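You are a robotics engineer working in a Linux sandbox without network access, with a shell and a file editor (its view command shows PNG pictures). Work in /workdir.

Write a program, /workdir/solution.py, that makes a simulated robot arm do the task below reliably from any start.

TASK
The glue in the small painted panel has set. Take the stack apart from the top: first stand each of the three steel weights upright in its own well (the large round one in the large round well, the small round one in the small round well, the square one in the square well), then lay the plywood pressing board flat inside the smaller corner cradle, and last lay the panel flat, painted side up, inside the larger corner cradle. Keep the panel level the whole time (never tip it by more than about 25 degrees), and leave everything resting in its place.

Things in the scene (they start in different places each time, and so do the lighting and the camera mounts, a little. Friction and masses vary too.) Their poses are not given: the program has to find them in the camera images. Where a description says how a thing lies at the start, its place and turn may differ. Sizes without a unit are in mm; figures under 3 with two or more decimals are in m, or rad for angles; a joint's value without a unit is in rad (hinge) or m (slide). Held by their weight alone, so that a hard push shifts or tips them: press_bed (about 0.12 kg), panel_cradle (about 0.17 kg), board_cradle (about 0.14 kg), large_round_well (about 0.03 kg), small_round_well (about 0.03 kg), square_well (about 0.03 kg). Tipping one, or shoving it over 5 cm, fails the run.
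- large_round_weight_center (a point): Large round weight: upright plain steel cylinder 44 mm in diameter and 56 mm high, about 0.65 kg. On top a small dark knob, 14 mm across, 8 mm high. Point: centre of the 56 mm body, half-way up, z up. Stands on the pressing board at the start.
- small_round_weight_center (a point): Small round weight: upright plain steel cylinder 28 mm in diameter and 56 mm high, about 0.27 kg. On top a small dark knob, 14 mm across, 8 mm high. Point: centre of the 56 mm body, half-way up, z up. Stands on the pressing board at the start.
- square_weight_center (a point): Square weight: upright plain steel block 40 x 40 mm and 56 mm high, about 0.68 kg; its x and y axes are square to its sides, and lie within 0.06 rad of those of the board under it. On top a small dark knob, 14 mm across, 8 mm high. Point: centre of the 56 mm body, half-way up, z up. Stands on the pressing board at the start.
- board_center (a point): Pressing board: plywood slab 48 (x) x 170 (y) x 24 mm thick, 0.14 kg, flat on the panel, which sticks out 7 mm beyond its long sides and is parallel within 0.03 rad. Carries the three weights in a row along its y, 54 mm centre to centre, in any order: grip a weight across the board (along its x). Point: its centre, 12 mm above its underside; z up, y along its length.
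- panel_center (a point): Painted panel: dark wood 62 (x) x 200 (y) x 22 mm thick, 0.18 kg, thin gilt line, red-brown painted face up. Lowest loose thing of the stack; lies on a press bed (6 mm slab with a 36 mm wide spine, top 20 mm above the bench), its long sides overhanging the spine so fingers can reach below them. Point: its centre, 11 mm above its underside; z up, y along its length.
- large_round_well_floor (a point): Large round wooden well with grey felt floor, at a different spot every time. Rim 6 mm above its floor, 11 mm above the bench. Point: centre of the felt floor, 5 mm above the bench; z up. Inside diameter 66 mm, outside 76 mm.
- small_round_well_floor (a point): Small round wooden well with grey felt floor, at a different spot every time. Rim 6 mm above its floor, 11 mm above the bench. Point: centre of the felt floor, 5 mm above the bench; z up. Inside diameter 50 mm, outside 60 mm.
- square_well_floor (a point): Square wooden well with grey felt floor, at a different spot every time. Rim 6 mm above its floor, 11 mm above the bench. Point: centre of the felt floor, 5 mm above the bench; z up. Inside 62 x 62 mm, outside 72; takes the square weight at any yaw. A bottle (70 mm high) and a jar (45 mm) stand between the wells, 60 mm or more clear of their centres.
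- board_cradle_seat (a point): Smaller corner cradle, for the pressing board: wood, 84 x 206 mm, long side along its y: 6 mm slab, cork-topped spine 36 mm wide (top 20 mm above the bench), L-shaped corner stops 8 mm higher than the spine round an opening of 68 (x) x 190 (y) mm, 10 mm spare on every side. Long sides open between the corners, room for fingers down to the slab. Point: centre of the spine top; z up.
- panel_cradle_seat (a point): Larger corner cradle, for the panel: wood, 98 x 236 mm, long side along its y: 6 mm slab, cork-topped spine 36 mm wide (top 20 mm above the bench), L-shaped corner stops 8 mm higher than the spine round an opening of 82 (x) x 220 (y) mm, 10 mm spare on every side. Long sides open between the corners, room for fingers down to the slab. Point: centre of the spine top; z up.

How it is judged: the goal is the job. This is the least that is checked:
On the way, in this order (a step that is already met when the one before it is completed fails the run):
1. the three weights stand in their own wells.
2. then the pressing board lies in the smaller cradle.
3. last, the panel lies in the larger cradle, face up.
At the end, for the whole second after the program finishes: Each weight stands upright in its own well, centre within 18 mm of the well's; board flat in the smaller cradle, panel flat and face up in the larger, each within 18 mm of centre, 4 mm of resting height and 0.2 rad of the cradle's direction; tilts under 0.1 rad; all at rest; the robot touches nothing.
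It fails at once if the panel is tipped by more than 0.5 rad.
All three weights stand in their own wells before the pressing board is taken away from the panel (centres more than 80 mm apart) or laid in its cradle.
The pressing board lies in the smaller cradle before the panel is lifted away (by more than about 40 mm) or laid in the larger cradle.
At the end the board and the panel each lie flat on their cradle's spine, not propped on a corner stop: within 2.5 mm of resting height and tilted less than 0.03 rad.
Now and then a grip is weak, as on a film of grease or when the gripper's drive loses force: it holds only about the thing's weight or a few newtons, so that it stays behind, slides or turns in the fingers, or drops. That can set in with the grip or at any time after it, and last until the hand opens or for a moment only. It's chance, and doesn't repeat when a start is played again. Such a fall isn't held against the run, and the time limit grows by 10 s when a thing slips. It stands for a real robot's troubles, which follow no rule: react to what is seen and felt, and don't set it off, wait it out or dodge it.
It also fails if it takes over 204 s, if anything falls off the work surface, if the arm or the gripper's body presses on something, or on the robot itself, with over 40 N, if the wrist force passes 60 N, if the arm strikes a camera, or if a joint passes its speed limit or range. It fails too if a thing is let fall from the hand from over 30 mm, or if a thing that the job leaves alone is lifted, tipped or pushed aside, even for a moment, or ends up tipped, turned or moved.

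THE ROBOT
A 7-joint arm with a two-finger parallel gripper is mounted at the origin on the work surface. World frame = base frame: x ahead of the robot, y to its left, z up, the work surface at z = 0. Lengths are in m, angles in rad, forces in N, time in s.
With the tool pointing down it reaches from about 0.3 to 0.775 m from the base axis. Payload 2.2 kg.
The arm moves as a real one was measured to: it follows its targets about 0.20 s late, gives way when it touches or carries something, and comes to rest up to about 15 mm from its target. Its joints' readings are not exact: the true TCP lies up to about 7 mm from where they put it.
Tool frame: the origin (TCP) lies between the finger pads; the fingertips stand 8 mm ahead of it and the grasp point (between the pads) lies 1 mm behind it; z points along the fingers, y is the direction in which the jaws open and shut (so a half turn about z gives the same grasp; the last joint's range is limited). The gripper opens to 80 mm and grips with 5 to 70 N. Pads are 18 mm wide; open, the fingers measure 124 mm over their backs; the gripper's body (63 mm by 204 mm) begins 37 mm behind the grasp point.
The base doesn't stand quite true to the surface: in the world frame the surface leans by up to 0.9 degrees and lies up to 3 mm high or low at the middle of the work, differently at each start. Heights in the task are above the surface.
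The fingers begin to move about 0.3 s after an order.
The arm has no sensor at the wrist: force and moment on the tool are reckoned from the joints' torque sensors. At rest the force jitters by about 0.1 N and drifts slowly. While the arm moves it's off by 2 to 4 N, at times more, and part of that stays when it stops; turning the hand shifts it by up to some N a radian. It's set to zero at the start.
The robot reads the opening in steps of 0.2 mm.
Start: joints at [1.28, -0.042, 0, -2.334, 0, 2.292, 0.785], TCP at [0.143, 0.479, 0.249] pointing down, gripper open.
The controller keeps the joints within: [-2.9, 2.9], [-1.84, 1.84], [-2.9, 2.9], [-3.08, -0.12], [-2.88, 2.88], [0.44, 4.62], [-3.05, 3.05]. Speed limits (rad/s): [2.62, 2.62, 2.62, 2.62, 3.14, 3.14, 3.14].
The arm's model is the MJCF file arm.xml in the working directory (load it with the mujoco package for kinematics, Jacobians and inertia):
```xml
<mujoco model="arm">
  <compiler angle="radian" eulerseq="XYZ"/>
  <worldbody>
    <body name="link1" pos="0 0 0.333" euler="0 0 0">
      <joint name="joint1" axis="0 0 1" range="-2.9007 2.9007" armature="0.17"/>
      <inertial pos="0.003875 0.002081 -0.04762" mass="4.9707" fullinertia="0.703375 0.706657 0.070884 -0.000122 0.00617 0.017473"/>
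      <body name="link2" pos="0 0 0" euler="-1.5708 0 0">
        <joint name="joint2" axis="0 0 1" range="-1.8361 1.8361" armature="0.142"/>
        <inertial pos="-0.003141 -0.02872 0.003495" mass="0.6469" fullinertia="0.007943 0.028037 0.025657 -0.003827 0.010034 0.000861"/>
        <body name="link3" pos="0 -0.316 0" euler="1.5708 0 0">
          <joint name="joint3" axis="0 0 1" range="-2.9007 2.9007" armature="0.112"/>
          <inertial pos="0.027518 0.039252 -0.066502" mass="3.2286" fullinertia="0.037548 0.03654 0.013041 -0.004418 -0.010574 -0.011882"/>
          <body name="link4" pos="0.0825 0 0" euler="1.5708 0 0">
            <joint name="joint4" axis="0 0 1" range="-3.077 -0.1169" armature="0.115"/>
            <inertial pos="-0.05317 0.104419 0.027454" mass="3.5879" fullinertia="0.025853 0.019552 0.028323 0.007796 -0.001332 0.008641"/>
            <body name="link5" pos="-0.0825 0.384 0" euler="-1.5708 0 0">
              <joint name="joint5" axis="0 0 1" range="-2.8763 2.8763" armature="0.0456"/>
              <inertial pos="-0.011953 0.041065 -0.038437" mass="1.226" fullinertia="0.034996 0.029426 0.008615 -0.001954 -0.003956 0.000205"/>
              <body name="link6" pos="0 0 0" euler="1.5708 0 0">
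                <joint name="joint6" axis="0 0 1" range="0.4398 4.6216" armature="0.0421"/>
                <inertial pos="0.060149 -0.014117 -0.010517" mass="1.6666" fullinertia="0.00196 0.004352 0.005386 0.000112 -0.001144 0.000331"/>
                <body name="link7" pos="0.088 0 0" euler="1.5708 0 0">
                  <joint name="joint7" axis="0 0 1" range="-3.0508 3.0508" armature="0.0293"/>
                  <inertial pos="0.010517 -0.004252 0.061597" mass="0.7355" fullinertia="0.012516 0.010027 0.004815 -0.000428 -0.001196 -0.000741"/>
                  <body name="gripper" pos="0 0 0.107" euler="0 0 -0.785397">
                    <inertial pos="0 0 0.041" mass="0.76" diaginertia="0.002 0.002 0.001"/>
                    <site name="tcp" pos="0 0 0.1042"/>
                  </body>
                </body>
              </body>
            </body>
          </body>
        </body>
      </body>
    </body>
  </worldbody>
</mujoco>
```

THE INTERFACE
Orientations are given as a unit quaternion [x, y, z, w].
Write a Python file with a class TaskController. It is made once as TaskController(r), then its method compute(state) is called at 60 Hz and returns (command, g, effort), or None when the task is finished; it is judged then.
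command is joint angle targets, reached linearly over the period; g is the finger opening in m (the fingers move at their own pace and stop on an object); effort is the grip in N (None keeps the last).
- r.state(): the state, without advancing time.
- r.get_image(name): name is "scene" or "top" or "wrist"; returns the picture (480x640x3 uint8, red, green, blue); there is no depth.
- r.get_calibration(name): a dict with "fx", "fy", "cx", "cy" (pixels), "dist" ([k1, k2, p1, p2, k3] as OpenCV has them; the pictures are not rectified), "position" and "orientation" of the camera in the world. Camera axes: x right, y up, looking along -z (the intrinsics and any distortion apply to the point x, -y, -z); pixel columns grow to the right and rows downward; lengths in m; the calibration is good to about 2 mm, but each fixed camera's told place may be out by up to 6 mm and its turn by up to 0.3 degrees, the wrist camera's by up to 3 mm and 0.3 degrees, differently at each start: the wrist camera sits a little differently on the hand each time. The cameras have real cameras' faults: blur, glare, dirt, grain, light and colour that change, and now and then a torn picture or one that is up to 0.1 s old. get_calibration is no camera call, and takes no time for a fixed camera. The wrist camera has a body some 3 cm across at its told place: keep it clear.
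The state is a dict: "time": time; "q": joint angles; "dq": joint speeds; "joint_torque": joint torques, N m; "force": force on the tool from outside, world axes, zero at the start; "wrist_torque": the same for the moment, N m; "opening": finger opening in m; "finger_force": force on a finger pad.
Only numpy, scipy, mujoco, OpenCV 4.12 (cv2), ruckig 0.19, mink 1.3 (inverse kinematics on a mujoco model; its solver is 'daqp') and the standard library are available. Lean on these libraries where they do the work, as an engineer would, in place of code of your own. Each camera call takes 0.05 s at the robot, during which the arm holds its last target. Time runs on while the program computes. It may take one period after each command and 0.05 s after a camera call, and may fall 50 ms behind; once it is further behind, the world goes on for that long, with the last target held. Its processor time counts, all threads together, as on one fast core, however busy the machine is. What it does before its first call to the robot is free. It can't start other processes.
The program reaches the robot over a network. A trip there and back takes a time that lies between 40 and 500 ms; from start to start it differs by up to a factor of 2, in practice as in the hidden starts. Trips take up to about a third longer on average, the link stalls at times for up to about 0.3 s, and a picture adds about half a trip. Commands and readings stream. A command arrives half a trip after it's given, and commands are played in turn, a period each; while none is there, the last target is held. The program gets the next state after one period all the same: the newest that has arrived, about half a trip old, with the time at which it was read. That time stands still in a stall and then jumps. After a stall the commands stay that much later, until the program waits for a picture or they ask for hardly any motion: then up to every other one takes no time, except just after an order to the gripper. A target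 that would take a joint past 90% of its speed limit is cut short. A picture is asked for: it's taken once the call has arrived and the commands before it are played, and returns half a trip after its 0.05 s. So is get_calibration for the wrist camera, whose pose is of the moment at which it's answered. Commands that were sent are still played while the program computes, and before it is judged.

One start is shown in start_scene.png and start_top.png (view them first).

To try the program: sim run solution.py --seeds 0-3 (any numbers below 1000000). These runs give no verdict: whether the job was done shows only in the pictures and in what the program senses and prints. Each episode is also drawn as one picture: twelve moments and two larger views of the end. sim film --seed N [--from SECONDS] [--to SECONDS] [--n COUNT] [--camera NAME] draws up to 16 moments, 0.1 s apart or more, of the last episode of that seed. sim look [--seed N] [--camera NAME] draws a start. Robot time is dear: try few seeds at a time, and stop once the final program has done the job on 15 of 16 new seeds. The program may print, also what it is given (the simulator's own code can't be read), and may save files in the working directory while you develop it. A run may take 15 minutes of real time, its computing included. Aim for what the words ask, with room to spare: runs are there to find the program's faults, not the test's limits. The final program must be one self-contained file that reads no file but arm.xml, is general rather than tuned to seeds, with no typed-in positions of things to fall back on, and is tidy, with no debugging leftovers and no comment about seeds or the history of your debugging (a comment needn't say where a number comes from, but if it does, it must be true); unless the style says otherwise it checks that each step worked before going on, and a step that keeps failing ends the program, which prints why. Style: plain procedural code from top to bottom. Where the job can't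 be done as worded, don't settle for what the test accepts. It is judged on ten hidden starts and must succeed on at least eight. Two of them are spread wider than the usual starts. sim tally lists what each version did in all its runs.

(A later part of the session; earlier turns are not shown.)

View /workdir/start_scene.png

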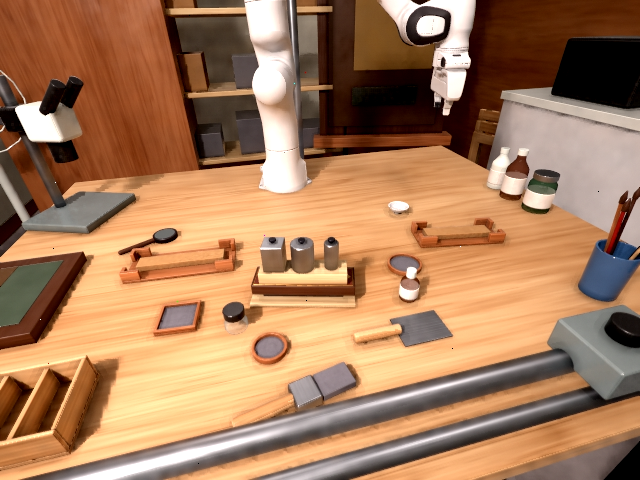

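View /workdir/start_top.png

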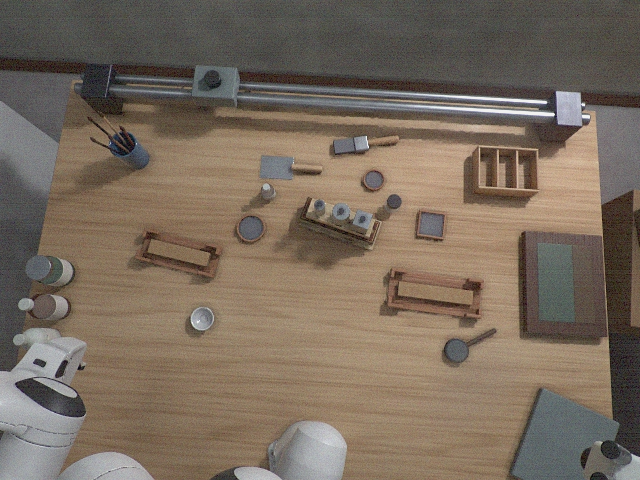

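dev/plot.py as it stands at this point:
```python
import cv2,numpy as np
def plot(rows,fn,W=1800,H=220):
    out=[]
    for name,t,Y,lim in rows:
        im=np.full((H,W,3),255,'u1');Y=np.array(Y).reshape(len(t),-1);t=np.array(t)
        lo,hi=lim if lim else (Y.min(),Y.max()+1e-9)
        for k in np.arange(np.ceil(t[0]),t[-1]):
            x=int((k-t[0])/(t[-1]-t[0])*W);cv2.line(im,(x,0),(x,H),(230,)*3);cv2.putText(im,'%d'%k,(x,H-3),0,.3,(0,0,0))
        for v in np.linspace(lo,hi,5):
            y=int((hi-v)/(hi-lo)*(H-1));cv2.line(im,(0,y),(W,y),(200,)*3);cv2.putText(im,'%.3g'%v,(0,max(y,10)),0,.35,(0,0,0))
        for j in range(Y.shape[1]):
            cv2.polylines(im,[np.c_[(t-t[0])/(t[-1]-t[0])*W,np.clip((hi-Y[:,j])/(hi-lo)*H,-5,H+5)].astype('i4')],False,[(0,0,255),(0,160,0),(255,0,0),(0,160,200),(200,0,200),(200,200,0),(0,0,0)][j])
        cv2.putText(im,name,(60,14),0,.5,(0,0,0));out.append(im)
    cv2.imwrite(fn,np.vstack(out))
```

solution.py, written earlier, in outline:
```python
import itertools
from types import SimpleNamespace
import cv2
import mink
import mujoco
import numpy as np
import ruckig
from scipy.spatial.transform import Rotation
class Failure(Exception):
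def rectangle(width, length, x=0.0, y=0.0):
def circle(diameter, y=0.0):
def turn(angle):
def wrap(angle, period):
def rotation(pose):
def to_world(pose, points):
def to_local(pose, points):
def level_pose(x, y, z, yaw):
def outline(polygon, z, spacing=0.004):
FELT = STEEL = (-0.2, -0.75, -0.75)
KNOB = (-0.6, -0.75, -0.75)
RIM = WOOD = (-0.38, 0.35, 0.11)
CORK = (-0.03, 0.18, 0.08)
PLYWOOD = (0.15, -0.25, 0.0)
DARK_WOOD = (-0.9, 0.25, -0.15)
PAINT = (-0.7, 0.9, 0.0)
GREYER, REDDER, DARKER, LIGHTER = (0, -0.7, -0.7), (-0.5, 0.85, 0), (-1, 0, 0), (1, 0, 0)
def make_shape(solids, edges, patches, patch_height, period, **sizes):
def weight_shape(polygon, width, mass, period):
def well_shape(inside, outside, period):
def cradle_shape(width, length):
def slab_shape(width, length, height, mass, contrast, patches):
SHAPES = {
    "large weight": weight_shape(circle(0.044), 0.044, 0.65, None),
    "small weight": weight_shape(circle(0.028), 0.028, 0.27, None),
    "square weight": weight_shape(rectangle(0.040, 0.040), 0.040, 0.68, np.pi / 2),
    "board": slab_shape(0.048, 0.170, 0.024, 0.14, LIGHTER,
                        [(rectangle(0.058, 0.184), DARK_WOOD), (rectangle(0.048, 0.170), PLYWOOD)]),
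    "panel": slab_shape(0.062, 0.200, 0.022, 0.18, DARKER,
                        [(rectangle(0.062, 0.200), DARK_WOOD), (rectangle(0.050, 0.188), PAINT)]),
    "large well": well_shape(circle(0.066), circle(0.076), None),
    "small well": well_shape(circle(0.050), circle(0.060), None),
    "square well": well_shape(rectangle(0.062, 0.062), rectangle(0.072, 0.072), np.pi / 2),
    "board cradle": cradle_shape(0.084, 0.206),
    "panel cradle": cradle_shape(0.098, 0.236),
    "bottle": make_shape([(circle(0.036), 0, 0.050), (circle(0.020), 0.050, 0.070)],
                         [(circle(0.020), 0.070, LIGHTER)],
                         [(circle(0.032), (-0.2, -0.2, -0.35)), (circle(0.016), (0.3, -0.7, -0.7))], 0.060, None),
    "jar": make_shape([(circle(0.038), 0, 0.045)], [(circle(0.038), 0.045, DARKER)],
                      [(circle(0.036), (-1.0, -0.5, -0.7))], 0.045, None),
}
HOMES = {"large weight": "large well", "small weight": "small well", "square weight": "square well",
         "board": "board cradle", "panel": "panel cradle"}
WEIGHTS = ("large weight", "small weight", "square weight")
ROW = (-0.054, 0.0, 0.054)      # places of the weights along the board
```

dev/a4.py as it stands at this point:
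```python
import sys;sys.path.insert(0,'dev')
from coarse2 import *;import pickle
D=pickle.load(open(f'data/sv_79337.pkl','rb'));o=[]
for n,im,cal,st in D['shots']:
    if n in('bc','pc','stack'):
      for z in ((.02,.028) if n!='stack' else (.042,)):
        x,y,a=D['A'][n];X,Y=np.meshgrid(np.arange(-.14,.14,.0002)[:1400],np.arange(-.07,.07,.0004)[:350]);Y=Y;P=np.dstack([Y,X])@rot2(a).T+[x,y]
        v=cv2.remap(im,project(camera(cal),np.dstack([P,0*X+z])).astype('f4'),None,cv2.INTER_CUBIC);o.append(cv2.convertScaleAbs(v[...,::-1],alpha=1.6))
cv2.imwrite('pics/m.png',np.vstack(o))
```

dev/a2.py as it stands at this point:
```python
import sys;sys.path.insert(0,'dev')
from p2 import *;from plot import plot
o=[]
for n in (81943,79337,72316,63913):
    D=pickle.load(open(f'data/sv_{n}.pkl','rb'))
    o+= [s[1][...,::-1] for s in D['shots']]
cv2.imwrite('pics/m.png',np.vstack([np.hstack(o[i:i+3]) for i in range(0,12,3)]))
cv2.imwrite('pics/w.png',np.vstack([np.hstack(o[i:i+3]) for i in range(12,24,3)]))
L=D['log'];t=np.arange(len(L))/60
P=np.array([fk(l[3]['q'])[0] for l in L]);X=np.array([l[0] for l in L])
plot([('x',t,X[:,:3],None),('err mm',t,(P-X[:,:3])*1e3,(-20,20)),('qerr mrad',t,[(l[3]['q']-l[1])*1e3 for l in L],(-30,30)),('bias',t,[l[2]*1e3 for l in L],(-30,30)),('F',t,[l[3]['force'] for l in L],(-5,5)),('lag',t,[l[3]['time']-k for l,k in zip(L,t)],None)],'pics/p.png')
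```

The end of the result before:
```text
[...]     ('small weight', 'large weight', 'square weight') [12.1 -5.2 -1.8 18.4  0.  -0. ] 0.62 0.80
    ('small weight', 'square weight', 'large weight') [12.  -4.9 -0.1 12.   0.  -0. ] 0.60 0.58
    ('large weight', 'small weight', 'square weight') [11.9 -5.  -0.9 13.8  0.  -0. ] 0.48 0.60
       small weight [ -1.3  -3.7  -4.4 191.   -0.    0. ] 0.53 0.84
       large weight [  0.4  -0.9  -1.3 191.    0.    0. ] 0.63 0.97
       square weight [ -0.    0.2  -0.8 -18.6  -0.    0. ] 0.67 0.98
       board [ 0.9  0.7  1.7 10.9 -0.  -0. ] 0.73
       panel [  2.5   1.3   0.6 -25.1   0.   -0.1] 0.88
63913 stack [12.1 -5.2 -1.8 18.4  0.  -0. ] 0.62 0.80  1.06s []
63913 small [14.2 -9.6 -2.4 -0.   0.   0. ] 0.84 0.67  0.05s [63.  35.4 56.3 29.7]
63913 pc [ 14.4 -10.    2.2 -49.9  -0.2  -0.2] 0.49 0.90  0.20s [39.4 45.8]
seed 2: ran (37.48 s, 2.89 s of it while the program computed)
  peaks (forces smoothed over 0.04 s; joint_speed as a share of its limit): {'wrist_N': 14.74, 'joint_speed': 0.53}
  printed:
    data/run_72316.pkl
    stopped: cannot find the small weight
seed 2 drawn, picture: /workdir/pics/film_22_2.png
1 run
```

```bash
cd /workdir; cat > dev/show.py <<'E'
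import sys;sys.path.insert(0,'dev');sys.path.insert(0,'.')
from solution import *;import pickle;from plot import plot
np.set_printoptions(precision=1,suppress=True,linewidth=200)
D=pickle.load(open(f'data/run_{sys.argv[1]}.pkl','rb'));t0,t1=(float(sys.argv[2]),float(sys.argv[3])) if len(sys.argv)>2 else (0,999)
o=[]
for i,(im,cal,t) in enumerate(D['views']):
    if not t0<=t<=t1: continue
    M=[m for m in D['meas'] if m[0]==i]
    if cal['fx']>450 or cal['fx']<400:continue
    v=make_view(im,cal);im=im.copy()
    if M:
        _,n,g,(p,s,u),pts=max(M,key=lambda m:m[3][1]+m[3][2])
        print('%2d %5.1f %-14s'%(i,t,n),p*1e3,'d',(p-g)[:4]*1e3,'%.2f %.2f'%(s,u),' '.join('%.2f/%.2f'%m[3][1:] for m in M if len(M)>1))
        for q in project(v,to_world(p,pts)):cv2.circle(im,tuple((q*16).astype(int)),14,(0,255,0),-1,cv2.LINE_AA,4)
        cv2.putText(im,'%d %.0fs %s %.2f %.2f'%(i,t,n,s,u),(125,470),0,.6,(0,0,255),2)
    o.append(im[:,120:500,::-1])
while len(o)%5:o.append(0*o[0])
if o:cv2.imwrite('pics/m.png',np.vstack([np.hstack(o[i:i+5]) for i in range(0,len(o),5)]))
T=np.array(D['ticks']);T=T[(T[:,0]>t0)&(T[:,0]<t1)];t=T[:,0]
for e in D['ev']:
    if t0<=e[0]<=t1 and e[1]!='locate':print('%.1f'%e[0],e[1],[a*1e3 if isinstance(a,np.ndarray) else a for a in e[2] if not isinstance(a,dict)],'hand',e[3]*1e3)
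plot([('z',t,T[:,[3,9]],(0,.24)),('err mm',t,(T[:,7:10]-T[:,1:4])*1e3,(-10,10)),('ang err',t,wrap(T[:,10:13]-T[:,4:7],2*np.pi)*1e3,(-40,40)),('bias',t,T[:,13:17]*1e3,(-20,20)),('F',t,T[:,19:22],(-20,20)),('open/ff',t,T[:,22:25]*[1e3,1,1e3],(0,84))],'pics/p.png')
E
python dev/show.py 72316
```

View /workdir/pics/m.png

View /workdir/pics/p.png

```text
 2   3.5 panel cradle   [ 359.6  413.1    5.8 -184.2   -0.     0.2] d [-0.4 -1.9  5.8 25.3] 0.56 0.83 0.47/0.30 0.56/0.83
 3   6.2 row            [ 448.8   20.6   67.7 -104.4    0.     0. ] d [-1.2 -6.9 -4.2  0.4] 0.58 0.71 0.56/0.44 0.50/0.37 0.52/0.38 0.53/0.43 0.51/0.52 0.58/0.71
 4   9.0 board cradle   [ 339.7 -343.7   -0.9 -146.1   -0.1   -0. ] d [ -0.3 -13.7  -6.7 -41.4] 0.59 0.98 0.59/0.98 0.49/0.49
 5  11.2 square well    [ 516.9 -162.3    0.8 -169.3   -0.    -0. ] d [-0.1 -8.3  0.4 92.5] 0.86 0.89 0.77/0.39 0.52/0.27 0.86/0.89
 6  13.4 large well     [576.6  36.   -1.2   0.    0.    0. ] d [ 2.6 -8.  -3.8  0. ] 0.88 0.84 0.88/0.84 0.59/0.25 0.79/0.32
 7  15.7 small well     [670.6 245.4   4.3   0.   -0.    0. ] d [ 0.6 -5.6  0.   0. ] 0.85 0.80 0.56/0.25 0.85/0.80 0.53/0.18
 8  18.3 small weight   [449.2  21.3  69.   -0.   -0.    0. ] d [  0.4   0.7   1.3 104.4] 0.69 0.61 
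 9  34.3 small weight   [672.8 252.9  10.7  -0.    0.   -0. ] d [ 2.2  7.4  1.4 -0. ] 0.61 0.23 
10  35.8 small weight   [667.  248.8  10.7   0.   -0.    0. ] d [-3.6  3.3  1.4 -0. ] 0.59 0.22 
18.3 grip ['small weight', array([ 449.2,   21.3,  108. , 1466.4,    0. ,    0. ])] hand [ 453.7  -14.9  197.3 1582.1   -1.1   19.6]
22.4 carry ['small weight', array([ 449.2,   21.3,  108. , 1466.4,    0. ,    0. ]), array([ 670.6,  245.4,   48.3, 1570.8,    0. ,    0. ])] hand [ 449.3   21.2  108.9 1465.8    1.    11. ]
30.8 let_go ['small weight'] hand [ 673.3  246.5   52.2 1569.1   -2.5    8.8]
```

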